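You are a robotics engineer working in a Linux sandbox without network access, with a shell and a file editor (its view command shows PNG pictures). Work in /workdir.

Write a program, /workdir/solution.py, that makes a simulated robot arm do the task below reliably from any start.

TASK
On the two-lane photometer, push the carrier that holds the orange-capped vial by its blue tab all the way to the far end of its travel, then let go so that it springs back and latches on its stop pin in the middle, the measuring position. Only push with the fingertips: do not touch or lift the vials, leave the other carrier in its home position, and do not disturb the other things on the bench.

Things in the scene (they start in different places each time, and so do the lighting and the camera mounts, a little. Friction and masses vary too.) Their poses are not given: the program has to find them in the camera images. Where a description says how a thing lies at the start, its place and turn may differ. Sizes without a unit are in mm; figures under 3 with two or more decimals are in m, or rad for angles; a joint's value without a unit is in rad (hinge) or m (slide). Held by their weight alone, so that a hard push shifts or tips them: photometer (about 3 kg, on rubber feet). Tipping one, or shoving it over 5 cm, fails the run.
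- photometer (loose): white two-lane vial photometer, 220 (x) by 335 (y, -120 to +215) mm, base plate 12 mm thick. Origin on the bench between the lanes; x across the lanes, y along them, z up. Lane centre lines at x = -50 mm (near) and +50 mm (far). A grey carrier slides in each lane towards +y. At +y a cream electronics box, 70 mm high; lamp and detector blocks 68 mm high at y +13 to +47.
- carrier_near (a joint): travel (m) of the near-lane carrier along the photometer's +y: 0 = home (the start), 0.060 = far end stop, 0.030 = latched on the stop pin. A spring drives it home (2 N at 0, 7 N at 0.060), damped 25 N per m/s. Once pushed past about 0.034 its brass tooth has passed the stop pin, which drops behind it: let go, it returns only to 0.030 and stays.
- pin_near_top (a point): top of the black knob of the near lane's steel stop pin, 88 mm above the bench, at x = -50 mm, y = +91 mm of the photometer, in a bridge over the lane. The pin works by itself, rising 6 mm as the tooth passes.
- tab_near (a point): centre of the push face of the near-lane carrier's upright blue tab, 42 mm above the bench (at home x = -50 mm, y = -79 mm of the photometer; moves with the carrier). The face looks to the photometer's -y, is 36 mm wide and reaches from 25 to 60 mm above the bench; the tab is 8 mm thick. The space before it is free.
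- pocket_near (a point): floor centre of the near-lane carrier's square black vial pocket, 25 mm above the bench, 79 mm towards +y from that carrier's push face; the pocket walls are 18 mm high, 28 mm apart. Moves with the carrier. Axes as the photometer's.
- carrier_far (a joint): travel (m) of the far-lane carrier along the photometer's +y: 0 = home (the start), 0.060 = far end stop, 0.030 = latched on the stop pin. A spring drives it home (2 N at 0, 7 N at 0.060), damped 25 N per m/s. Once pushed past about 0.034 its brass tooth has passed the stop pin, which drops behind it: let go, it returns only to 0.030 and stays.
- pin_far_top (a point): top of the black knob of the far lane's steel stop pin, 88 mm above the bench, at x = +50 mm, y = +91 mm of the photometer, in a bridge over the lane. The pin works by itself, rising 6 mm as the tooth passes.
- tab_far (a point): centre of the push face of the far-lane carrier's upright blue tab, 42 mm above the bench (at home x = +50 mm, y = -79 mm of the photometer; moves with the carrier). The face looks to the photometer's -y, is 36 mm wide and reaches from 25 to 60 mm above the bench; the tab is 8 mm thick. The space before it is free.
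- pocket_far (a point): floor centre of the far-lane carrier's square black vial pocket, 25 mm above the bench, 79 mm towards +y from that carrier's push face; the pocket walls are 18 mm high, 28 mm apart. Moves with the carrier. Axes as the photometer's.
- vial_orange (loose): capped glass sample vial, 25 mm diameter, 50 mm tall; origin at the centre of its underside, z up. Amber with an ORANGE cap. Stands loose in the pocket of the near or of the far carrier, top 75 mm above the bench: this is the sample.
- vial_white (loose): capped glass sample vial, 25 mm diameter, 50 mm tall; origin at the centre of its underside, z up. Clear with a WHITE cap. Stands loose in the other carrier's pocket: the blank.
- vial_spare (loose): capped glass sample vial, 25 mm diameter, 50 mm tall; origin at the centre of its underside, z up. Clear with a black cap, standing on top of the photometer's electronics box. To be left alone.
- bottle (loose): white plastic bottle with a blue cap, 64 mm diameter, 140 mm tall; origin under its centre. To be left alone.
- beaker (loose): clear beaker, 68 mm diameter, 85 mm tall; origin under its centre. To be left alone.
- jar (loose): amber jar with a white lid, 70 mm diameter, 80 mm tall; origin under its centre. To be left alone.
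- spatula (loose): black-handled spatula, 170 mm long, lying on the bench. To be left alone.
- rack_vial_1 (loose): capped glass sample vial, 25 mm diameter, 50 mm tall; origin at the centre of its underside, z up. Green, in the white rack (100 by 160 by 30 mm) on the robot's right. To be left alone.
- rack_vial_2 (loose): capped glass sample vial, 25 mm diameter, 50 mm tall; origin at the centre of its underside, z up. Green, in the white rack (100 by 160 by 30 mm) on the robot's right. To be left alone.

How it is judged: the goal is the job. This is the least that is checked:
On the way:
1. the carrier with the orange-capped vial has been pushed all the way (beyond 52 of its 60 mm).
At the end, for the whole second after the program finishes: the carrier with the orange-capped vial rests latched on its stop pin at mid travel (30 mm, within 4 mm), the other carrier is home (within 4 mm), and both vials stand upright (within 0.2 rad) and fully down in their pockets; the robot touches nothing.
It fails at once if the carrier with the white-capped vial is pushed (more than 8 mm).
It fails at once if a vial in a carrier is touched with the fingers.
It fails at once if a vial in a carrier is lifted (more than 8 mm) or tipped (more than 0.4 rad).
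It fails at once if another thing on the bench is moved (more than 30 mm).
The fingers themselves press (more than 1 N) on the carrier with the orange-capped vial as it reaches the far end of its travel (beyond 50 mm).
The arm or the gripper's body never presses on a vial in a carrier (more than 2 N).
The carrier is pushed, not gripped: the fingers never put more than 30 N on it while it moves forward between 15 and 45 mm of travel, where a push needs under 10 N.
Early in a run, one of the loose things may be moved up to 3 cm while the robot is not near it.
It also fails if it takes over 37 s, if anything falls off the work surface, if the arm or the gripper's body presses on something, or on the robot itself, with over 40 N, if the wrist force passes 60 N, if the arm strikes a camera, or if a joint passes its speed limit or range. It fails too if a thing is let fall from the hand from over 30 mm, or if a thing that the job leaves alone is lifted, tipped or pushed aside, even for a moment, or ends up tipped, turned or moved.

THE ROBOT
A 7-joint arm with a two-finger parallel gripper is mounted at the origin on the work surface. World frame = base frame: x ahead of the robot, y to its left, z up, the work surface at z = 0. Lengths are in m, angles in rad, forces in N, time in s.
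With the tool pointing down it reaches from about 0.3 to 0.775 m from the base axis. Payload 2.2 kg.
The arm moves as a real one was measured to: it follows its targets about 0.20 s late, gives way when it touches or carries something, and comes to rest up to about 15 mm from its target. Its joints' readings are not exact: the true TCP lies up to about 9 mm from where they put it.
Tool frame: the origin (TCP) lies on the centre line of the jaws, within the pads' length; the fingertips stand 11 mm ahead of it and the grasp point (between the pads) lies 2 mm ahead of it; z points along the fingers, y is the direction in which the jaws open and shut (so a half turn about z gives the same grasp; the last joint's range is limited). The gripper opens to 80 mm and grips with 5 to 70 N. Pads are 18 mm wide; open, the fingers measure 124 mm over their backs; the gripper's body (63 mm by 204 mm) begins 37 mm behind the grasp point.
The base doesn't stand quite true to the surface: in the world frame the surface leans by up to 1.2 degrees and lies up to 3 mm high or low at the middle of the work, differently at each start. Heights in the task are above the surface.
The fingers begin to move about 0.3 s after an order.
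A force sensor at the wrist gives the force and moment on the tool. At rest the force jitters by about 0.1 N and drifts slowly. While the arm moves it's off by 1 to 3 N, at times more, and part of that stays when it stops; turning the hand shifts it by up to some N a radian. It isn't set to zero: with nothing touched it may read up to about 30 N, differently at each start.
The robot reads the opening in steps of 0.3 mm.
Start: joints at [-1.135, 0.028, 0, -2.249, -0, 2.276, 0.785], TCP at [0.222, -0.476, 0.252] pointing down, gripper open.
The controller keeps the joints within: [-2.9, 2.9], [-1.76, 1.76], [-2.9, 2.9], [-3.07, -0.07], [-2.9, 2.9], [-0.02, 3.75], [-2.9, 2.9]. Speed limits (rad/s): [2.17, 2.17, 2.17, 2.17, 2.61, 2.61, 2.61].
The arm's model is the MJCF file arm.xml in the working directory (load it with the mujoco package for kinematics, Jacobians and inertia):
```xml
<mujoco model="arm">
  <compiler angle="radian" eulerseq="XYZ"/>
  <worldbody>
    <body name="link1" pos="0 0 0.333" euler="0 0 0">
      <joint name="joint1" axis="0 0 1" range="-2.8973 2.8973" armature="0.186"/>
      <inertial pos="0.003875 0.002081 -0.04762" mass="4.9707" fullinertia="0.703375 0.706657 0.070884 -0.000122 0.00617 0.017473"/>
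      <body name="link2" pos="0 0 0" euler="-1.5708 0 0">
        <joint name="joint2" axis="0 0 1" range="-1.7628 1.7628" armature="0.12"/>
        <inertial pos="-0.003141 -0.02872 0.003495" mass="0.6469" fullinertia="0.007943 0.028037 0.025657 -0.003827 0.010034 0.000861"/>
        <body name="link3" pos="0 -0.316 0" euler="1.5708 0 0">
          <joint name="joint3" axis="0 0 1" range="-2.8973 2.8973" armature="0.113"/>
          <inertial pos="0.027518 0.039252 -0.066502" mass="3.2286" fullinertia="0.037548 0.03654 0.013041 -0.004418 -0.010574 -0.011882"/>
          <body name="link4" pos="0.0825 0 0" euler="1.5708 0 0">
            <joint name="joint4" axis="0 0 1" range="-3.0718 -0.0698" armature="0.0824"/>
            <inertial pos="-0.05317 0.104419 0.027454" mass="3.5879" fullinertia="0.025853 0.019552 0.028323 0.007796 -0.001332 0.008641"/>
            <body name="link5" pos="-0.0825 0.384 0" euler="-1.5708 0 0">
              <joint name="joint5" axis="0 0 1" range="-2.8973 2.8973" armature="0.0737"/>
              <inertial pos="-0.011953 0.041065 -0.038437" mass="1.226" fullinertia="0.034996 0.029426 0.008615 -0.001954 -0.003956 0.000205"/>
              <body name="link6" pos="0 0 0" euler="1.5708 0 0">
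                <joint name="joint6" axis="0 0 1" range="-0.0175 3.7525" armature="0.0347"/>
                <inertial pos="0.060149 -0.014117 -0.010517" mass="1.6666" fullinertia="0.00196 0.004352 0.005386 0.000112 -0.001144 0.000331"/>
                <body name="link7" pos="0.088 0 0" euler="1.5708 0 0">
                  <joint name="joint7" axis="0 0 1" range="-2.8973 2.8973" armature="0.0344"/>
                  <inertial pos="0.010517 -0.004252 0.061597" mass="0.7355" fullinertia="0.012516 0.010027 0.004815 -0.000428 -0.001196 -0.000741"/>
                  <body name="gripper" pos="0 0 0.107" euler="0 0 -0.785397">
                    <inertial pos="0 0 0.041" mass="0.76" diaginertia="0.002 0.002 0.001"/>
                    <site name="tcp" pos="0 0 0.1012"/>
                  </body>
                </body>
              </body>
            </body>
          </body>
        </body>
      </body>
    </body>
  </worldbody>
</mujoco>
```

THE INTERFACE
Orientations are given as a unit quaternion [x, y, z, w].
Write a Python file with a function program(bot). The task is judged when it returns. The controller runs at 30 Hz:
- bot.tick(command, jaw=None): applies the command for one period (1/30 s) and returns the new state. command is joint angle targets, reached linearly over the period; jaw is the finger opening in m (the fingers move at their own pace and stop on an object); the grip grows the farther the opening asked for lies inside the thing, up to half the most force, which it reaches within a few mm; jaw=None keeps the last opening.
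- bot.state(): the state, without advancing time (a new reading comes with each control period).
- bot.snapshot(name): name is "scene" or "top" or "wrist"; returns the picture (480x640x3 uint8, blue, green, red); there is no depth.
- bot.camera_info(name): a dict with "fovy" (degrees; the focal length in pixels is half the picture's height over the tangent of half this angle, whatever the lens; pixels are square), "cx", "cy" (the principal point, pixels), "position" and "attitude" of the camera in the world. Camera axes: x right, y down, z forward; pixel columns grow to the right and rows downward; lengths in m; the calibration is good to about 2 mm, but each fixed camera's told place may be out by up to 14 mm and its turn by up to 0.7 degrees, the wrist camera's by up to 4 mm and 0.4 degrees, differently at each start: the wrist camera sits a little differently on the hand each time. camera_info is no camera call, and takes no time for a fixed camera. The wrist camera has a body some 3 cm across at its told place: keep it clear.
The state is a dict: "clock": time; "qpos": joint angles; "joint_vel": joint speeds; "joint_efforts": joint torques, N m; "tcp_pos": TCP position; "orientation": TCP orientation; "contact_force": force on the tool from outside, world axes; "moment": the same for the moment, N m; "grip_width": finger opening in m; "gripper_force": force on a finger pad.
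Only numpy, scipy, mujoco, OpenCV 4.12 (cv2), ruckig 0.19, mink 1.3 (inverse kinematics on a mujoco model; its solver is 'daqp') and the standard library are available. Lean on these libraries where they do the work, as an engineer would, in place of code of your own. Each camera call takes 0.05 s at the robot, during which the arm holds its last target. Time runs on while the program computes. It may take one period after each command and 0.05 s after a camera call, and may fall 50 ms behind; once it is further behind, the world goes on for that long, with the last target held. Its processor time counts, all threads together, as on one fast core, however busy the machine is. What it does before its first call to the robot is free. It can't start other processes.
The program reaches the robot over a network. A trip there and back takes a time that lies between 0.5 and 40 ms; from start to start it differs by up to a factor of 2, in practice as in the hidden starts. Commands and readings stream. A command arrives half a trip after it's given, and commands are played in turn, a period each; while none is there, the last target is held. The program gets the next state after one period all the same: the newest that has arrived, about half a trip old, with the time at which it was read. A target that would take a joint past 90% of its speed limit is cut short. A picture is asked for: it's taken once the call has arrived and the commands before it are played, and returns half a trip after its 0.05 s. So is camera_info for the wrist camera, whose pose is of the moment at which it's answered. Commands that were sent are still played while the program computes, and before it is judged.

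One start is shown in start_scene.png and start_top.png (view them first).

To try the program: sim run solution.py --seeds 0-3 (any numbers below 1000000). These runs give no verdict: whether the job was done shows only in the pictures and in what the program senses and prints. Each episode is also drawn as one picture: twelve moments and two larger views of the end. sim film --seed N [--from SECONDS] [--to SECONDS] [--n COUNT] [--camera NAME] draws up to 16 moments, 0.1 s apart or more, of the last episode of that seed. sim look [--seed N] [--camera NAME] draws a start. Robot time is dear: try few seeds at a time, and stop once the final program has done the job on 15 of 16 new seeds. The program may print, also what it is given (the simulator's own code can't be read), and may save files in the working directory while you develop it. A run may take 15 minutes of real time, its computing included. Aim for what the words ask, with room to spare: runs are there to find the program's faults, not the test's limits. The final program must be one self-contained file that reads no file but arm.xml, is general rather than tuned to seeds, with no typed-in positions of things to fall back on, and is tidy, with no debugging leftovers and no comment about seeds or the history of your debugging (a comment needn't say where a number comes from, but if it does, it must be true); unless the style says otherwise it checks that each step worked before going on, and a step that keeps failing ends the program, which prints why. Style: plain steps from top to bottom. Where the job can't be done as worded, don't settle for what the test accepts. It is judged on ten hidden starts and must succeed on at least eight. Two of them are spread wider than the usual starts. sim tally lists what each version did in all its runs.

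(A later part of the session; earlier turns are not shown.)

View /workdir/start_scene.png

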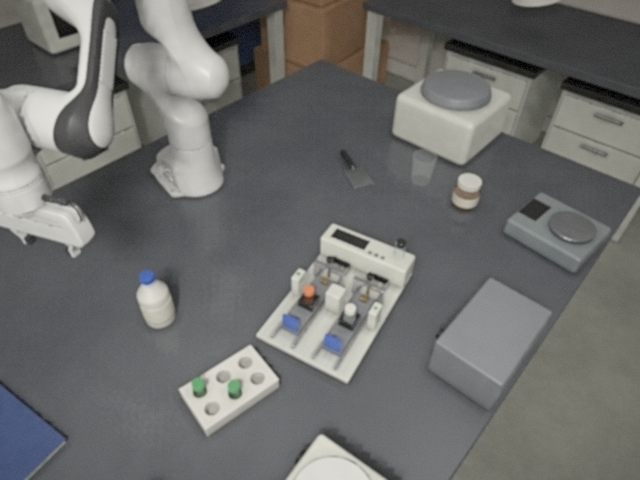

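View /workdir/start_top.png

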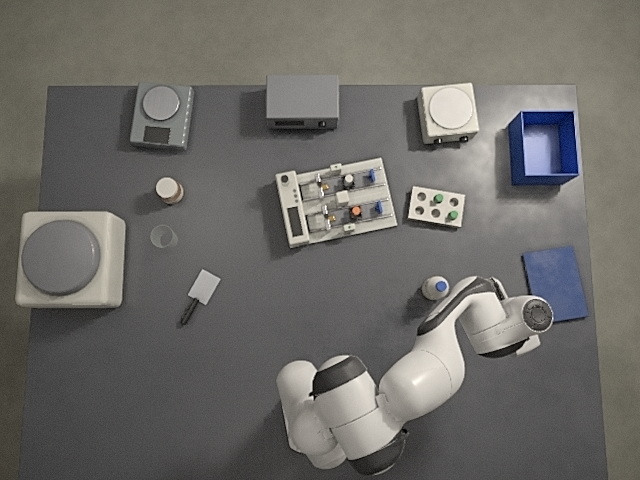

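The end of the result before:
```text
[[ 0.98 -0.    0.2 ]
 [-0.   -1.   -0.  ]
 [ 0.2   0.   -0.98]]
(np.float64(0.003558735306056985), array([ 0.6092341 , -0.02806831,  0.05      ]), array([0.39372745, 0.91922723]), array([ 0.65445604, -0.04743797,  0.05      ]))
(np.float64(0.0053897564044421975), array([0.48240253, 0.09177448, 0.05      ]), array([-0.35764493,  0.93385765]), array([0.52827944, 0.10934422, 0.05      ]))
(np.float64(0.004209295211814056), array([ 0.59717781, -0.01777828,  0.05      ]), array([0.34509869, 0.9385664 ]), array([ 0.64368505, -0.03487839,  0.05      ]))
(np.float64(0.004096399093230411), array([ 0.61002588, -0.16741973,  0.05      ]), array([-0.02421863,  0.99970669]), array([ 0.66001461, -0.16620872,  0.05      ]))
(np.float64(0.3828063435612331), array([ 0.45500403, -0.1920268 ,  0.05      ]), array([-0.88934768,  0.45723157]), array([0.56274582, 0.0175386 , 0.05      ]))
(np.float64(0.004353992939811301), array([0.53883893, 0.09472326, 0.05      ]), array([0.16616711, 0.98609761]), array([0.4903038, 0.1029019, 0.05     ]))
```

```bash
cd /workdir; sim run probe.py --seeds 0; python - <<'E'
import cv2,numpy as np
im=cv2.imread('pics/look_5.png'); h=cv2.cvtColor(cv2.GaussianBlur(im,(3,3),0),cv2.COLOR_BGR2HSV)
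for k in range(3): print(h[240:253,289:299,k])
print(h[205,282])
import pickle,glob
D,L=pickle.load(open(sorted(glob.glob('d/q*'))[-1],'rb'))
I=[d[1] for d in D]
cv2.imwrite('m.png',np.vstack([np.hstack(I[1:4]),np.hstack(I[4:6]+I[:1])]))
E
```

View /workdir/m.png

```text
seed 0: ran (10.24 s)
  peaks (forces smoothed over 0.04 s; joint_speed as a share of its limit): {'wrist_N': 1.03, 'joint_speed': 0.33}
  printed:
    0.003602879617665946 [ 0.6086414 -0.0281962  0.05     ] [0.3994746  0.91674426] [ 0.65393111 -0.04793136  0.05      ]
    3.6167 cam in tool [ 0.0683 -0.0233 -0.081 ] err [ -3.5  -0.9  -3.6  -9.7 -16.4]
    [ 0.08422725  0.16235468 -0.98313108]
    5.3917 cam in tool [ 0.0683 -0.0233 -0.081 ] err [ -1.9  -2.   -3.6  -9.3 -15.6]
    [ 0.05987944  0.17400606 -0.98292235]
    7.1 cam in tool [ 0.0683 -0.0233 -0.081 ] err [ -5.7   0.   -2.   -8.2 -17.3]
    [ 0.06587453  0.169593   -0.9833101 ]
    8.8417 cam in tool [ 0.0683 -0.0233 -0.081 ] err [ -6.3  -2.6  -1.7  -9.4 -16.3]
    [ 0.06166754  0.17254899 -0.98306864]
seed 0 drawn, picture: /workdir/pics/film_2_0.png
1 run
[[165 135 120 115 114 115 116 117 128   8]
 [120 120 115 115 114 113 113 116 120   8]
 [120 117 116 114 112 112 113 114 120  15]
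 [120 115 113 113 112 113 113 114 120  18]
 [117 115 113 112 113 113 113 113 120  20]
 [115 113 113 113 113 113 113 113   0  19]
 [114 113 112 112 112 112 113 114  23  23]
 [113 114 113 112 112 112 111 110  20  24]
 [113 113 113 112 112 112 111  30  21  22]
 [113 113 112 112 112 113 115  30  23  22]
 [116 114 114 113 112 113 120  24  23  23]
 [117 115 114 114 113 116  15  23  24  23]
 [126 117 115 115 116 120  24  23  22  23]]
[[ 5  5 14 28 43 50 38 19  6  6]
 [ 5 12 25 39 57 66 56 30 10  8]
 [10 21 37 55 69 70 54 31 10  8]
 [18 37 60 71 76 70 51 29  6  9]
 [29 60 83 83 79 68 48 26  2 10]
 [36 61 70 76 77 62 41 19  2 14]
 [40 58 63 70 73 58 35 11  8 16]
 [45 63 69 76 73 53 30  7 12 18]
 [46 68 75 77 66 48 23  2 13 19]
 [42 60 71 69 57 39 14  6 15 19]
 [35 51 56 53 43 26  4 10 16 21]
 [24 39 41 36 31 15  4 14 17 20]
 [13 23 30 25 16  2  9 15 18 20]]
[[105 106 107 101  95  96 106 133 157 158]
 [107 110 112 110 107 100 101 119 128 127]
 [105 107 109 111 114 113 117 125 123 124]
 [ 97  90  93 107 117 121 124 123 127 142]
 [ 88  76  86 111 123 128 127 120 128 150]
 [ 93  92 117 134 132 135 131 122 129 149]
 [102 114 146 149 136 137 131 120 128 144]
 [101 113 137 141 133 131 121 116 130 145]
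 [100 109 125 132 131 121 110 115 136 150]
 [103 114 125 134 134 117 108 120 139 150]
 [101 119 133 140 135 119 116 130 142 148]
 [ 95 112 131 140 132 122 127 141 148 150]
 [ 98  99 110 122 125 124 136 149 155 155]]
[ 10 138 201]
```

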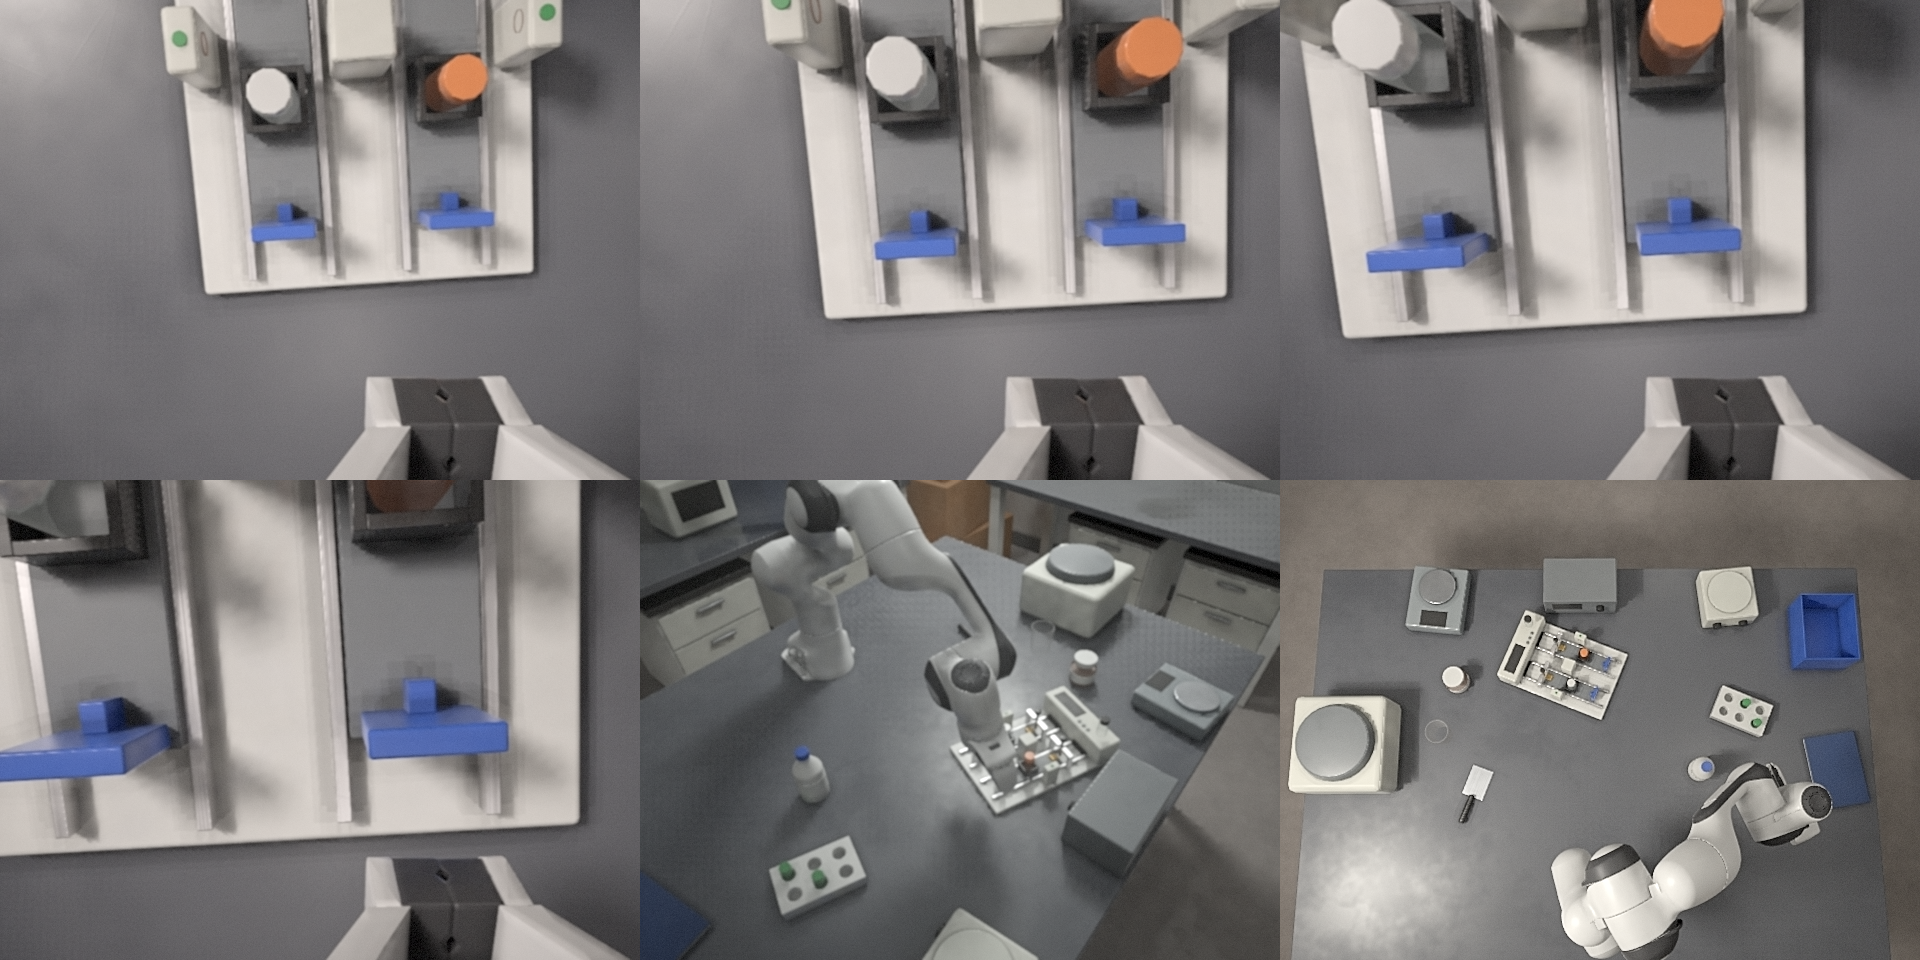

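```bash
cd /workdir; cat > solution.py <<'E'
"""Push the photometer carrier with the orange-capped vial to its end stop and let it latch.

A fixed camera finds the photometer roughly and the wrist camera measures its blue tabs.
The shut fingertips then push the tab until the wrist feels the end stop, and back away.
Lengths are in m, angles in rad, forces in N.
"""
import itertools
from dataclasses import dataclass

import cv2
import mink
import mujoco
import numpy as np
import ruckig
from scipy.optimize import least_squares
from scipy.spatial.transform import Rotation

DT = 1 / 30
TRIES = 3

# The photometer, in its own frame: x across the lanes, y along them, z up from the bench.
LANE_X = (-0.050, 0.050)
LANE_NAMES = ("near", "far")
FACE_Y = -0.079
TAB_CORNERS = np.array(list(itertools.product((-0.018, 0.018), (0.0, 0.008), (0.025, 0.060))))
TAB_MIDDLE = np.array([0.0, 0.005, 0.050])  # of the blue patch seen from above
CAP_Z = 0.070
FULL_TRAVEL = 0.060
LATCH_TRAVEL = 0.030
TRAVEL_TOLERANCE = 0.004

# The hand leans back, so that only the fingertips meet the tab and its body clears the vials.
LEAN = 0.2
TIP_AHEAD = 0.011  # leading edge of the leaning fingertips, ahead of the TCP
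PUSH_Z = 0.053     # TCP height that puts this edge at the middle of the push face
HOVER_Z = 0.115
STANDOFF = 0.018   # gap between fingertips and tab on the way down and up
CRUISE_SPEED = 0.025
CREEP_SPEED = 0.010
STOP_FORCE = 12.0  # the spring alone gives at most 7 N
JAM_FORCE = 17.0
BUMP_FORCE = 8.0

BLUE_HUES = (100, 128)
ORANGE_HUES = (2, 16)


class StepFailed(Exception):
    """A step did not work, and the job cannot go on."""


@dataclass
class Photometer:
    origin: np.ndarray
    yaw: float

    @property
    def axes(self):
        return Rotation.from_euler("z", self.yaw).as_matrix()

    def to_world(self, points):
        return self.origin + np.asarray(points) @ self.axes.T

    def to_local(self, points):
        return (np.asarray(points) - self.origin) @ self.axes

    def hand_pose(self, x, y, z):
        """Hand pose with the TCP at this place of the photometer, facing along the lanes."""
        return np.r_[self.to_world([x, y, z]), self.yaw + np.pi / 2, LEAN]


# ---------------------------------------------------------------- the arm

class Arm:
    """Moves the shut hand. A pose is [x, y, z, heading of the tool's x axis, backward lean]."""

    def __init__(self, bot):
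        self.bot = bot
        model = mujoco.MjModel.from_xml_path("arm.xml")
        self.config = mink.Configuration(model)
        self.hand_task = mink.FrameTask("tcp", "site", position_cost=1.0, orientation_cost=0.3)
        self.elbow_task = mink.PostureTask(model, cost=[0, 0, 0.01, 0, 0, 0, 0])
        self.elbow_task.set_target(np.zeros(7))
        self.limits = [mink.ConfigurationLimit(model),
                       mink.VelocityLimit(model, {f"joint{i}": 1.6 for i in range(1, 8)})]
        self.state = bot.state()
        self.config.update(self.state["qpos"])
        heading, pitch, _ = Rotation.from_quat(self.state["orientation"]).as_euler("ZYX")
        self.target = np.r_[self.position, heading, -pitch]
        self.force_zero = self.state["contact_force"]

    @property
    def position(self):
        return np.array(self.state["tcp_pos"])

    @property
    def force(self):
        return self.state["contact_force"] - self.force_zero

    def step(self, target):
        """Command a pose for one control period."""
        self.target = np.array(target)
        rotation = Rotation.from_euler("ZYX", [target[3], -target[4], np.pi]).as_matrix()
        self.hand_task.set_target(mink.SE3.from_rotation_and_translation(
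            mink.SO3.from_matrix(rotation), self.target[:3]))
        velocity = mink.solve_ik(self.config, [self.hand_task, self.elbow_task], DT, "daqp",
                                 damping=1e-6, limits=self.limits)
        self.config.integrate_inplace(velocity, DT)
        self.state = self.bot.tick(self.config.q, jaw=0.0)

    def shift(self, offset):
        self.step(self.target + np.r_[offset, 0, 0])

    def wait(self, seconds):
        for _ in range(round(seconds / DT)):
            self.step(self.target)

    def zero_force(self):
        readings = []
        for _ in range(6):
            self.step(self.target)
            readings.append(self.state["contact_force"])
        self.force_zero = np.mean(readings, axis=0)

    def move(self, goal, speed=0.3, max_force=np.inf):
        """Move in a straight line. Stops and returns False if the hand feels over max_force."""
        plan = ruckig.InputParameter(5)
        plan.current_position, plan.target_position = self.target, goal
        plan.max_velocity = [speed] * 3 + [1.2, 0.8]
        plan.max_acceleration = [0.6] * 3 + [2.5, 2.0]
        plan.max_jerk = [3.0] * 3 + [12.0, 10.0]
        plan.synchronization = ruckig.Synchronization.Phase
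        path = ruckig.Trajectory(5)
        ruckig.Ruckig(5).calculate(plan, path)
        for t in np.arange(DT, path.duration + DT, DT):
            self.step(path.at_time(min(t, path.duration))[0])
            if np.linalg.norm(self.force) > max_force:
                return False
        return True

    def settle(self, goal, tolerance=0.002):
        """Trim the target until the arm, which rests a little off it, stands at the goal."""
        self.wait(0.4)
        for _ in range(TRIES):
            error = goal[:3] - self.position
            if np.linalg.norm(error) < tolerance or np.linalg.norm(error) > 0.03:
                break
            self.move(self.target + np.r_[error, 0, 0])
            self.wait(0.3)
        return np.linalg.norm(goal[:3] - self.position)


# ---------------------------------------------------------------- the cameras

class View:
    """One picture with its camera's geometry."""

    def __init__(self, bot, name):
        picture = cv2.GaussianBlur(bot.snapshot(name), (3, 3), 0).astype(np.float32)
        info = bot.camera_info(name)
        tint = np.median(picture[::8, ::8].reshape(-1, 3), axis=0)  # the scene is mostly grey
        self.picture = cv2.transform(picture, np.diag(tint.mean() / tint))
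        self.hsv = cv2.cvtColor(cv2.convertScaleAbs(self.picture), cv2.COLOR_BGR2HSV)
        self.focal = picture.shape[0] / 2 / np.tan(np.radians(info["fovy"]) / 2)
        self.centre = np.array([info["cx"], info["cy"]])
        self.position = np.array(info["position"])
        self.rotation = Rotation.from_quat(info["attitude"]).as_matrix()

    def project(self, points):
        local = (points - self.position) @ self.rotation
        return self.centre + self.focal * local[..., :2] / local[..., 2:]

    def place(self, pixel, z):
        """The point at height z that is seen at this pixel."""
        ray = self.rotation @ np.r_[(pixel - self.centre) / self.focal, 1]
        return self.position + ray * (z - self.position[2]) / ray[2]

    def patches(self, hues, saturation, z):
        """(place, outline) of each coloured patch, of about a tab's or a cap's size at height z."""
        mask = cv2.inRange(self.hsv, (hues[0], saturation, 40), (hues[1], 255, 255))
        found = []
        for outline in cv2.findContours(mask, cv2.RETR_EXTERNAL, cv2.CHAIN_APPROX_NONE)[0]:
            m = cv2.moments(outline)
            if m["m00"] < 6:
                continue
            place = self.place(np.array([m["m10"], m["m01"]]) / m["m00"], z)
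            area = m["m00"] * (np.linalg.norm(place - self.position) / self.focal) ** 2
            if 8e-5 < area < 2.5e-3:
                found.append((place, outline[:, 0]))
        return found


def recognise(view):
    """Find two blue tabs with the orange cap beyond one. Returns (photometer, lane) or None."""
    best, best_misfit = None, 0.022
    caps = view.patches(ORANGE_HUES, 90, CAP_Z)
    for saturation in (40, 60, 90):
        tabs = [place for place, _ in view.patches(BLUE_HUES, saturation, TAB_MIDDLE[2])]
        for near, far in itertools.permutations(tabs, 2):
            spacing_error = np.linalg.norm(far - near) - (LANE_X[1] - LANE_X[0])
            if abs(spacing_error) > best_misfit:
                continue
            meter = Photometer((near + far) / 2, np.arctan2(*(far - near)[1::-1]))
            meter.origin = meter.to_world(-TAB_MIDDLE - [0, FACE_Y, 0])
            for (cap, _), lane in itertools.product(caps, (0, 1)):
                x, y, _ = meter.to_local(cap)
                misfit = np.linalg.norm([spacing_error, x - LANE_X[lane], y])
                if misfit < best_misfit:
                    best, best_misfit = (meter, lane), misfit
    return best


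def tab_outline(view, meter, lane, travel):
    """Outline of the blue patch where this tab is expected, or None unless it is seen whole."""
    expected = meter.to_world(TAB_MIDDLE + [LANE_X[lane], FACE_Y + travel, 0])
    patches = view.patches(BLUE_HUES, 80, expected[2])
    if not patches:
        return None
    place, outline = min(patches, key=lambda patch: np.linalg.norm(patch[0] - expected))
    height, width = view.hsv.shape[:2]
    whole = outline.min() > 0 and (outline.max(axis=0) < (width - 1, height - 1)).all()
    return outline if whole and np.linalg.norm(place - expected) < 0.045 else None


def outline_misfit(view, outline, meter, lane, travel):
    """How far (pixels) a tab's outline reaches past its model, towards the sides and the hand.

    The top of the outline is left out: the brace behind the tab shows there.
    """
    angles = np.linspace(0, np.pi, 9)
    directions = np.array([np.cos(angles), np.sin(angles)])
    corners = view.project(meter.to_world(TAB_CORNERS + [LANE_X[lane], FACE_Y + travel, 0]))
    return (outline @ directions).max(axis=0) - (corners @ directions).max(axis=0)
E
cat > off.py <<'E'
from solution import *
import pickle,glob
class B:
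    def __init__(s,im,c): s.im,s.c=im,c
    def snapshot(s,n): return s.im
    def camera_info(s,n): return s.c
if __name__=='__main__':
  D,L=pickle.load(open(sorted(glob.glob('d/q*'))[-1],'rb'))
  for i in [1,2,3,4,5,6]: print(recognise(View(B(cv2.imread(f'pics/look_{i}.png'),D[0][2]),'')))
  P=pickle.load(open(glob.glob('d/p*')[0],'rb')); print('scene',recognise(View(B(*P['scene']),'')))
  m,lane=recognise(View(B(*D[0][1:3]),''))
  for n,im,c,s in D[1:5]:
    v=View(B(im,c),''); print(recognise(v))
    o={l:tab_outline(v,m,l,0) for l in (0,1)}; o={l:x for l,x in o.items() if x is not None}
    f=least_squares(lambda p:np.concatenate([outline_misfit(v,o[l],Photometer(p[:3],p[3]),l,0) for l in o]),np.r_[m.origin,m.yaw],x_scale=[1,1,1,10])
    print(f.x.round(4),f.fun.round(1))
E
python off.py
```

```text
(Photometer(origin=array([6.38375829e-01, 3.87297652e-02, 2.77555756e-17]), yaw=np.float64(-0.4003293699595442)), 1)
(Photometer(origin=array([4.56277107e-01, 1.60525510e-01, 4.16333634e-17]), yaw=np.float64(0.37074045292728347)), 1)
(Photometer(origin=array([6.22714275e-01, 5.18671939e-02, 4.16333634e-17]), yaw=np.float64(-0.3553030601224665)), 1)
(Photometer(origin=array([ 6.09825879e-01, -9.36977117e-02,  4.16333634e-17]), yaw=np.float64(0.029575382207642838)), 1)
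(Photometer(origin=array([5.40347205e-01, 1.05221034e-01, 4.85722573e-17]), yaw=np.float64(-0.36286276096594733)), 1)
(Photometer(origin=array([5.51325465e-01, 1.66742905e-01, 4.16333634e-17]), yaw=np.float64(-0.17053296860352318)), 0)
scene None
(Photometer(origin=array([ 6.30930056e-01,  2.72968735e-02, -6.93889390e-18]), yaw=np.float64(-0.3526632748945875)), 1)
[ 0.6313  0.028   0.0052 -0.3484] [-2.8 -1.9 -1.   0.2  1.3  0.2 -0.2 -0.5 -1.  -1.8 -1.7 -0.3  1.2  1.6
  1.3 -2.8 -3.6 -2.4]
(Photometer(origin=array([ 6.30348521e-01,  2.82764964e-02, -1.38777878e-17]), yaw=np.float64(-0.3512559495956099)), 1)
[ 0.6308  0.0287  0.0047 -0.3516] [-3.7 -1.5 -1.3  0.3  1.8  0.1 -0.5 -1.  -1.2 -1.2 -0.9 -0.4  0.9  1.6
  0.3 -2.  -2.4 -2.2]
(Photometer(origin=array([ 6.30022282e-01,  2.66549590e-02, -6.93889390e-18]), yaw=np.float64(-0.3558852759060507)), 1)
[ 0.6295  0.0271  0.0038 -0.3526] [-1.3 -1.7 -1.2 -0.2  0.9  0.4 -0.1 -0.1 -1.  -0.6 -1.2 -0.6  0.3  0.7
  0.3 -0.1  0.1 -5.1]
None
[ 6.291e-01  2.610e-02 -2.000e-04 -3.460e-01] [ 0.7 -0.3 -0.5  0.1 -0.2 -0.4  0.4  1.9 -2.2]
```

```bash
cd /workdir; cat >> solution.py <<'E'


def fit_outlines(misfit, guess):
    """The parameters that best explain the outlines, or None if they fit badly."""
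    fit = least_squares(misfit, guess, loss="soft_l1", x_scale=0.001, max_nfev=25)
    return fit.x if np.mean(np.abs(fit.fun)) < 3.5 else None


def fit_photometer(view, rough):
    """The photometer's place, height and turn, from both tabs at home."""
    outlines = [tab_outline(view, rough, lane, 0.0) for lane in (0, 1)]
    if any(outline is None for outline in outlines):
        return None
    pose = fit_outlines(
        lambda p: np.concatenate([outline_misfit(view, outlines[lane], Photometer(p[:3], p[3]), lane, 0.0)
                                  for lane in (0, 1)]),
        np.r_[rough.origin, rough.yaw])
    return None if pose is None or abs(pose[2]) > 0.025 else Photometer(pose[:3], pose[3])


def fit_tab(view, meter, lane, expected_travel):
    """One tab's (sideways offset from its lane, travel), or None."""
    outline = tab_outline(view, meter, lane, expected_travel)
    if outline is None:
        return None
    return fit_outlines(
        lambda p: outline_misfit(view, outline, Photometer(meter.to_world([p[0], 0, 0]), meter.yaw), lane, p[1]),
        [0.0, expected_travel])


# ---------------------------------------------------------------- the steps

def find_photometer(bot, arm):
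    """Roughly place the photometer with the fixed cameras."""
    for _ in range(TRIES):
        for camera in ("top", "scene"):
            found = recognise(View(bot, camera))
            if found:
                return found[0]
        arm.wait(0.3)
    raise StepFailed("the fixed cameras show no photometer with an orange-capped vial")


def survey_pose(meter, z):
    """Hand pose from which the wrist camera sees both tabs and both vials."""
    return meter.hand_pose(0.022, FACE_Y - 0.010, z)


def measure_photometer(bot, arm, meter):
    """Measure the photometer with the wrist camera, and tell which lane holds the sample."""
    for z in (0.24, 0.27, 0.30):
        arm.move(survey_pose(meter, z), speed=0.4)
        arm.wait(0.6)
        view = View(bot, "wrist")
        found = recognise(view)
        measured = found and fit_photometer(view, found[0])
        if measured:
            return measured, found[1]
        meter = find_photometer(bot, arm)
    raise StepFailed("the wrist camera cannot measure the two tabs")


def line_up(bot, arm, meter, lane, travel):
    """Hover before the tab and look at it from close by. Returns the corrected photometer."""
    arm.move(meter.hand_pose(LANE_X[lane], FACE_Y + travel - TIP_AHEAD - STANDOFF, HOVER_Z))
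    for _ in range(TRIES):
        arm.wait(0.5)
        seen = fit_tab(View(bot, "wrist"), meter, lane, travel)
        if seen is not None:
            return Photometer(meter.to_world([seen[0], seen[1] - travel, 0]), meter.yaw)
    raise StepFailed("the tab is not seen before the fingers")


def lower_fingers(arm, meter, lane, travel):
    """Bring the fingertips down into the free space before the tab."""
    place = [LANE_X[lane], FACE_Y + travel - TIP_AHEAD - STANDOFF]
    above, goal = meter.hand_pose(*place, HOVER_Z), meter.hand_pose(*place, PUSH_Z)
    trim = np.r_[arm.target[:3] - arm.position, 0, 0]
    arm.move(above + trim)
    arm.zero_force()
    if not arm.move(goal + trim, speed=0.06, max_force=BUMP_FORCE):
        arm.move(above + trim)
        raise StepFailed("the fingers met something on the way down")
    if arm.settle(goal) > 0.006:
        arm.move(above + trim)
        raise StepFailed("the fingertips do not come to rest before the tab")


def push_to_end_stop(arm, meter, lane):
    """Push along the lane until the end stop is felt. Returns whether it was."""
    along = meter.axes[:, 1]
    arm.zero_force()
    start, speed, forces = arm.target[:3], 0.0, []
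    while (arm.target[:3] - start) @ along < STANDOFF + FULL_TRAVEL + 0.040:
        x, y, z = meter.to_local(arm.position)
        travel = y + TIP_AHEAD - FACE_Y
        forces.append(-arm.force @ along)
        force = np.mean(forces[-3:])
        if force > STOP_FORCE and travel > FULL_TRAVEL - 0.010:
            print(f"end stop felt: {force:.1f} N at {travel * 1000:.0f} mm")
            arm.wait(0.3)
            return True
        if np.linalg.norm(arm.force) > JAM_FORCE or travel > FULL_TRAVEL + 0.015:
            break
        wanted = CRUISE_SPEED if travel < FULL_TRAVEL - 0.016 else CREEP_SPEED
        speed += np.clip(wanted - speed, -0.1 * DT, 0.1 * DT)
        # The arm gives way under load: steer it back to the lane's centre line and height.
        arm.shift(meter.axes @ [LANE_X[lane] - x, speed, PUSH_Z - z] * DT)
    print(f"no end stop felt: {force:.1f} N at {travel * 1000:.0f} mm")
    return False


def let_go(arm, meter):
    """Back away along the lane, so that the spring sets the carrier on its pin, then rise."""
    along = meter.axes[:, 1]
    distance = meter.to_local(arm.target[:3])[1] - (FACE_Y - TIP_AHEAD - 0.005)
    arm.move(arm.target - np.r_[max(distance, 0.0) * along, 0, 0], speed=0.05)
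    arm.wait(0.2)
    arm.move(arm.target + [0, 0, HOVER_Z - PUSH_Z, 0, 0])


def measure_travels(bot, arm, meter, lane):
    """Travel of the sample's carrier and of the other one, seen from above."""
    arm.move(survey_pose(meter, 0.24))
    for _ in range(TRIES):
        arm.wait(0.6)
        view = View(bot, "wrist")
        sample, blank = fit_tab(view, meter, lane, LATCH_TRAVEL), fit_tab(view, meter, 1 - lane, 0.0)
        if sample is not None and blank is not None:
            return sample[1], blank[1]
    raise StepFailed("the tabs are not seen after the push")


def program(bot):
    arm = Arm(bot)
    try:
        meter = find_photometer(bot, arm)
        meter, lane = measure_photometer(bot, arm, meter)
        print(f"the orange-capped vial is in the {LANE_NAMES[lane]} lane")
        travel = 0.0
        for _ in range(2):
            close_up = line_up(bot, arm, meter, lane, travel)
            lower_fingers(arm, close_up, lane, travel)
            reached_end = push_to_end_stop(arm, close_up, lane)
            let_go(arm, close_up)
            travel, other_travel = measure_travels(bot, arm, meter, lane)
            print(f"sample carrier at {travel * 1000:.1f} mm, other carrier at {other_travel * 1000:.1f} mm")
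            if abs(other_travel) > TRAVEL_TOLERANCE:
                raise StepFailed("the other carrier, or the whole photometer, has moved")
            if reached_end and abs(travel - LATCH_TRAVEL) < TRAVEL_TOLERANCE:
                print("done: the carrier is latched in the measuring position")
                return
        raise StepFailed("the carrier did not reach its end stop and latch in two pushes")
    except StepFailed as reason:
        print(f"stopped: {reason}")
E
cat > mkdev.sh <<'E'
cat solution.py > dev.py; cat >> dev.py <<'F'

import pickle,time
_program=program
class Spy:
    def __init__(s,b): s.b=b; s.L=[]; s.I=[]; s.ev=[]
    def tick(s,q,jaw=None):
        st=s.b.tick(q,jaw=jaw); s.L.append((np.array(q),st)); return st
    def state(s): return s.b.state()
    def snapshot(s,n): s.im=s.b.snapshot(n); return s.im
    def camera_info(s,n):
        c=s.b.camera_info(n); s.I.append((n,s.im,c,s.b.state())); return c
_push=push_to_end_stop
def push_to_end_stop(arm,meter,lane):
    a=len(arm.bot.L); r=_push(arm,meter,lane); arm.bot.ev.append((a,len(arm.bot.L),meter.origin,meter.yaw,lane,arm.force_zero)); print('meter',meter.origin.round(4),round(meter.yaw,3)); return r
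def program(bot):
    s=Spy(bot)
    try: _program(s)
    finally: pickle.dump((s.I,s.L,s.ev),open(f'd/r{int(time.time()*1000)}.pkl','wb'))
F
E
cat > plot.py <<'E'
from solution import *
import pickle,glob,sys
import matplotlib; matplotlib.use('Agg'); import matplotlib.pyplot as plt
n=int(sys.argv[1]); fig,ax=plt.subplots(n,3,figsize=(18,3.3*n),squeeze=False)
for k,f in enumerate(sorted(glob.glob('d/r*'))[-n:]):
    I,L,ev=pickle.load(open(f,'rb'))
    a,b,o,yaw,lane,f0=ev[0]; m=Photometer(o,yaw); S=[s for q,s in L[a-70:b+80]]
    t=[s['clock'] for s in S]; p=m.to_local([s['tcp_pos'] for s in S]); F=(np.array([s['contact_force'] for s in S])-f0)@m.axes
    tr=(p[:,1]+TIP_AHEAD-FACE_Y)*1e3
    ax[k,0].plot(t,F); ax[k,1].plot(tr,-F[:,1],'.-'); ax[k,2].plot(t,(p[:,0]-LANE_X[lane])*1e3,t,(p[:,2]-PUSH_Z)*1e3); ax[k,2].set_ylim(-8,8)
    for x in ax[k]: x.grid()
plt.tight_layout(); plt.savefig('m.png')
E
sh mkdev.sh; sim run dev.py --seeds 0; python plot.py 1
```

```text
seed 0: ran (21.15 s)
  peaks (forces smoothed over 0.04 s; joint_speed as a share of its limit): {'wrist_N': 13.64, 'joint_speed': 0.33}
  printed:
    the orange-capped vial is in the far lane
    end stop felt: 12.2 N at 65 mm
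    meter [0.6289 0.0273 0.0033] -0.354
    sample carrier at 29.1 mm, other carrier at -0.7 mm
    done: the carrier is latched in the measuring position
seed 0 drawn, picture: /workdir/pics/film_3_0.png
1 run
Traceback (most recent call last):
  File "/workdir/plot.py", line 3, in <module>
    import matplotlib; matplotlib.use('Agg'); import matplotlib.pyplot as plt
    ^^^^^^^^^^^^^^^^^
ModuleNotFoundError: No module named 'matplotlib'
```

```bash
cd /workdir; cat > plot.py <<'E'
from solution import *
import pickle,glob,sys
n=int(sys.argv[1]); st=int(sys.argv[2])
for k,f in enumerate(sorted(glob.glob('d/r*'))[-n:]):
    I,L,ev=pickle.load(open(f,'rb'))
    a,b,o,yaw,lane,f0=ev[0]; m=Photometer(o,yaw); print(f,'t travel x z | F')
    for q,s in L[a-int(sys.argv[3]):b+int(sys.argv[3]):st]:
        p=m.to_local(s['tcp_pos']);F=(s['contact_force']-f0)@m.axes
        print('%5.2f %6.1f %5.1f %5.1f | %5.1f %5.1f %5.1f'%(s['clock'],(p[1]+TIP_AHEAD-FACE_Y)*1e3,(p[0]-LANE_X[lane])*1e3,(p[2]-PUSH_Z)*1e3,*F))
E
python plot.py 1 4 90
```

View /workdir/pics/film_3_0.png

```text
d/r1799218441575.pkl t travel x z | F
 4.95  -19.8  -2.7  59.8 |  -0.1  -0.0  -0.2
 5.19  -19.8  -2.5  60.1 |  -0.2  -0.2  -0.2
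 5.33  -19.8  -2.5  60.1 |  -0.2  -0.1  -0.3
 5.46  -19.7  -2.1  60.4 |  -0.4  -0.3  -0.3
 5.59  -19.5  -0.7  61.8 |  -0.4  -0.1  -0.0
 5.72  -19.3   0.2  62.5 |   0.1  -0.2  -0.0
 5.86  -19.3   0.3  62.6 |  -0.1  -0.0  -0.2
 5.99  -19.3   0.2  62.4 |   0.0   0.2   0.1
 6.12  -19.4  -0.8  59.4 |  -0.2   0.1   0.1
 6.26  -19.8  -1.8  52.9 |  -0.4  -0.4   0.2
 6.39  -20.3  -2.3  44.4 |  -0.1  -0.3  -0.0
 6.53  -20.8  -2.5  35.7 |  -0.2  -0.6  -0.2
 6.66  -21.2  -2.4  27.6 |   0.3   0.2   0.0
 6.79  -21.2  -2.4  19.8 |  -0.2  -0.3  -0.1
 6.92  -21.1  -2.4  12.0 |  -0.5   0.0   0.4
 7.06  -21.1  -2.3   5.1 |  -0.3  -0.1  -0.1
 7.19  -21.0  -2.0   1.3 |  -0.2   0.2  -0.1
 7.33  -20.9  -1.4   1.0 |   0.1   0.1  -0.2
 7.46  -20.7  -0.7   1.5 |  -0.0  -0.1  -0.1
 7.59  -20.7  -0.5   1.7 |   0.1   0.0  -0.1
 7.72  -20.3  -0.4   1.7 |  -0.1  -0.1  -0.2
 7.86  -18.9  -0.3   1.4 |   0.2   0.1   0.2
 7.99  -17.9  -0.3   1.0 |  -0.1  -0.2  -0.1
 8.12  -17.8  -0.2   0.8 |  -0.0  -0.0  -0.0
 8.26  -17.8  -0.1   0.8 |   0.1   0.0   0.0
 8.39  -17.8  -0.1   0.8 |  -0.0  -0.2   0.0
 8.53  -17.5  -0.0   0.8 |  -0.1  -0.2   0.0
 8.66  -15.9  -0.0   0.8 |   0.0  -0.7  -0.2
 8.79  -12.7  -0.1   0.7 |   0.2  -0.1  -0.1
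 8.93   -9.1  -0.3   0.6 |  -0.2  -0.3   0.1
 9.06   -5.7  -0.3   0.5 |  -0.3  -0.5  -0.1
 9.19   -2.5  -0.3   0.3 |   0.2  -0.5   0.0
 9.32    0.6  -0.2   0.2 |   0.1  -0.1  -0.1
 9.46    3.7  -0.1   0.2 |  -0.1  -2.8   0.4
 9.59    4.6  -0.0   0.1 |  -0.4  -2.8   0.5
 9.72    5.5  -0.0   0.2 |  -0.5  -3.3   0.2
 9.86    7.8   0.0   0.2 |  -0.5  -3.5   0.5
 9.99   10.8   0.1   0.2 |  -0.7  -3.6   0.3
10.12   13.8   0.3   0.3 |  -0.4  -3.9   0.6
10.26   16.0   0.3   0.3 |  -0.8  -4.6   0.6
10.39   18.3   0.4   0.3 |  -0.7  -5.1   0.7
10.53   21.1   0.5   0.3 |  -0.6  -5.2   0.9
10.66   24.0   0.6   0.4 |  -0.1  -6.0   1.2
10.79   26.8   0.7   0.4 |  -0.7  -5.9   1.1
10.93   30.6   0.8   0.4 |  -0.1  -4.9   0.5
11.06   35.2   1.0   0.5 |   0.2  -5.4   1.0
11.19   37.9   1.1   0.5 |  -0.6  -5.6   0.9
11.32   40.2   1.2   0.5 |  -0.6  -6.2   1.0
11.46   42.9   1.2   0.5 |   0.1  -6.2   0.9
11.59   45.7   1.3   0.6 |  -0.2  -6.2   1.4
11.72   48.6   1.4   0.6 |   0.3  -6.6   1.5
11.86   50.9   1.5   0.6 |   0.1  -6.6   1.4
11.99   52.4   1.5   0.6 |   0.4  -6.4   1.4
12.12   53.5   1.6   0.6 |   0.5  -6.6   1.5
12.26   54.6   1.6   0.7 |   0.2  -6.5   1.5
12.39   55.7   1.6   0.7 |   0.2  -6.7   1.5
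12.53   56.8   1.6   0.7 |   0.6  -6.7   1.5
12.66   57.9   1.7   0.7 |   0.9  -6.9   1.7
12.79   59.0   1.7   0.7 |   0.9  -6.8   1.6
12.93   60.1   1.7   0.7 |   1.1  -7.3   1.6
13.06   61.2   1.7   0.7 |   1.3  -7.2   1.7
13.19   62.3   1.8   0.7 |   1.3  -7.3   1.8
13.32   63.4   1.8   0.7 |   1.3  -7.8   1.7
13.46   64.5   1.8   0.7 |   1.1  -7.5   1.9
13.59   64.7   1.8   0.7 |   0.7  -8.5   2.3
13.72   64.8   1.8   0.7 |   0.6  -9.3   2.6
13.86   64.9   1.8   0.7 |   0.4  -9.9   3.0
13.99   64.9   1.8   0.7 |   0.3 -10.4   3.4
14.12   65.0   1.8   0.7 |   0.1 -11.0   3.6
14.26   65.0   1.8   0.8 |  -0.1 -11.7   3.9
14.39   65.1   1.8   0.8 |  -0.3 -12.3   4.3
14.53   65.1   1.8   0.8 |  -0.4 -12.9   4.7
14.66   65.1   1.8   0.8 |  -0.5 -13.0   4.7
14.79   65.1   1.8   0.8 |  -0.6 -13.0   4.8
14.93   65.1   1.8   0.8 |  -0.5 -12.6   4.7
15.06   64.9   1.9   0.8 |  -0.8 -10.6   4.4
15.19   64.7   1.9   0.8 |  -1.0  -8.2   3.9
15.32   64.4   2.0   0.7 |  -1.4  -6.4   3.4
15.46   62.4   2.2   0.3 |  -2.9  -5.2   5.5
15.59   57.9   2.5  -0.7 |  -2.0  -4.9   4.7
15.72   51.6   3.0  -2.0 |  -1.5  -3.9   4.1
15.86   44.9   3.4  -3.4 |  -1.8  -3.5   3.5
15.99   38.4   3.8  -4.7 |  -1.7  -3.3   3.3
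16.12   32.2   4.1  -5.9 |   0.1  -0.3  -0.2
16.26   28.4   3.6  -7.5 |  -0.1   0.0   0.1
16.39   23.6   3.4  -8.9 |  -0.4  -0.2   0.0
16.52   16.8   3.9 -10.1 |  -0.2   0.3   0.1
16.66    9.0   4.5 -10.9 |  -0.2  -0.0   0.0
16.79    1.4   4.8 -11.0 |  -0.0  -0.1  -0.3
16.93   -4.6   5.0 -10.8 |   0.3  -0.4  -0.2
17.06   -6.9   4.9 -10.5 |   0.0  -0.3   0.2
17.19   -6.5   4.5 -10.4 |  -0.0  -0.0   0.0
17.32   -6.0   4.4 -10.1 |  -0.2  -0.1  -0.3
17.46   -5.8   5.2  -7.6 |  -0.2  -0.3  -1.0
17.59   -5.2   7.7   1.4 |  -0.4   0.1  -1.2
```

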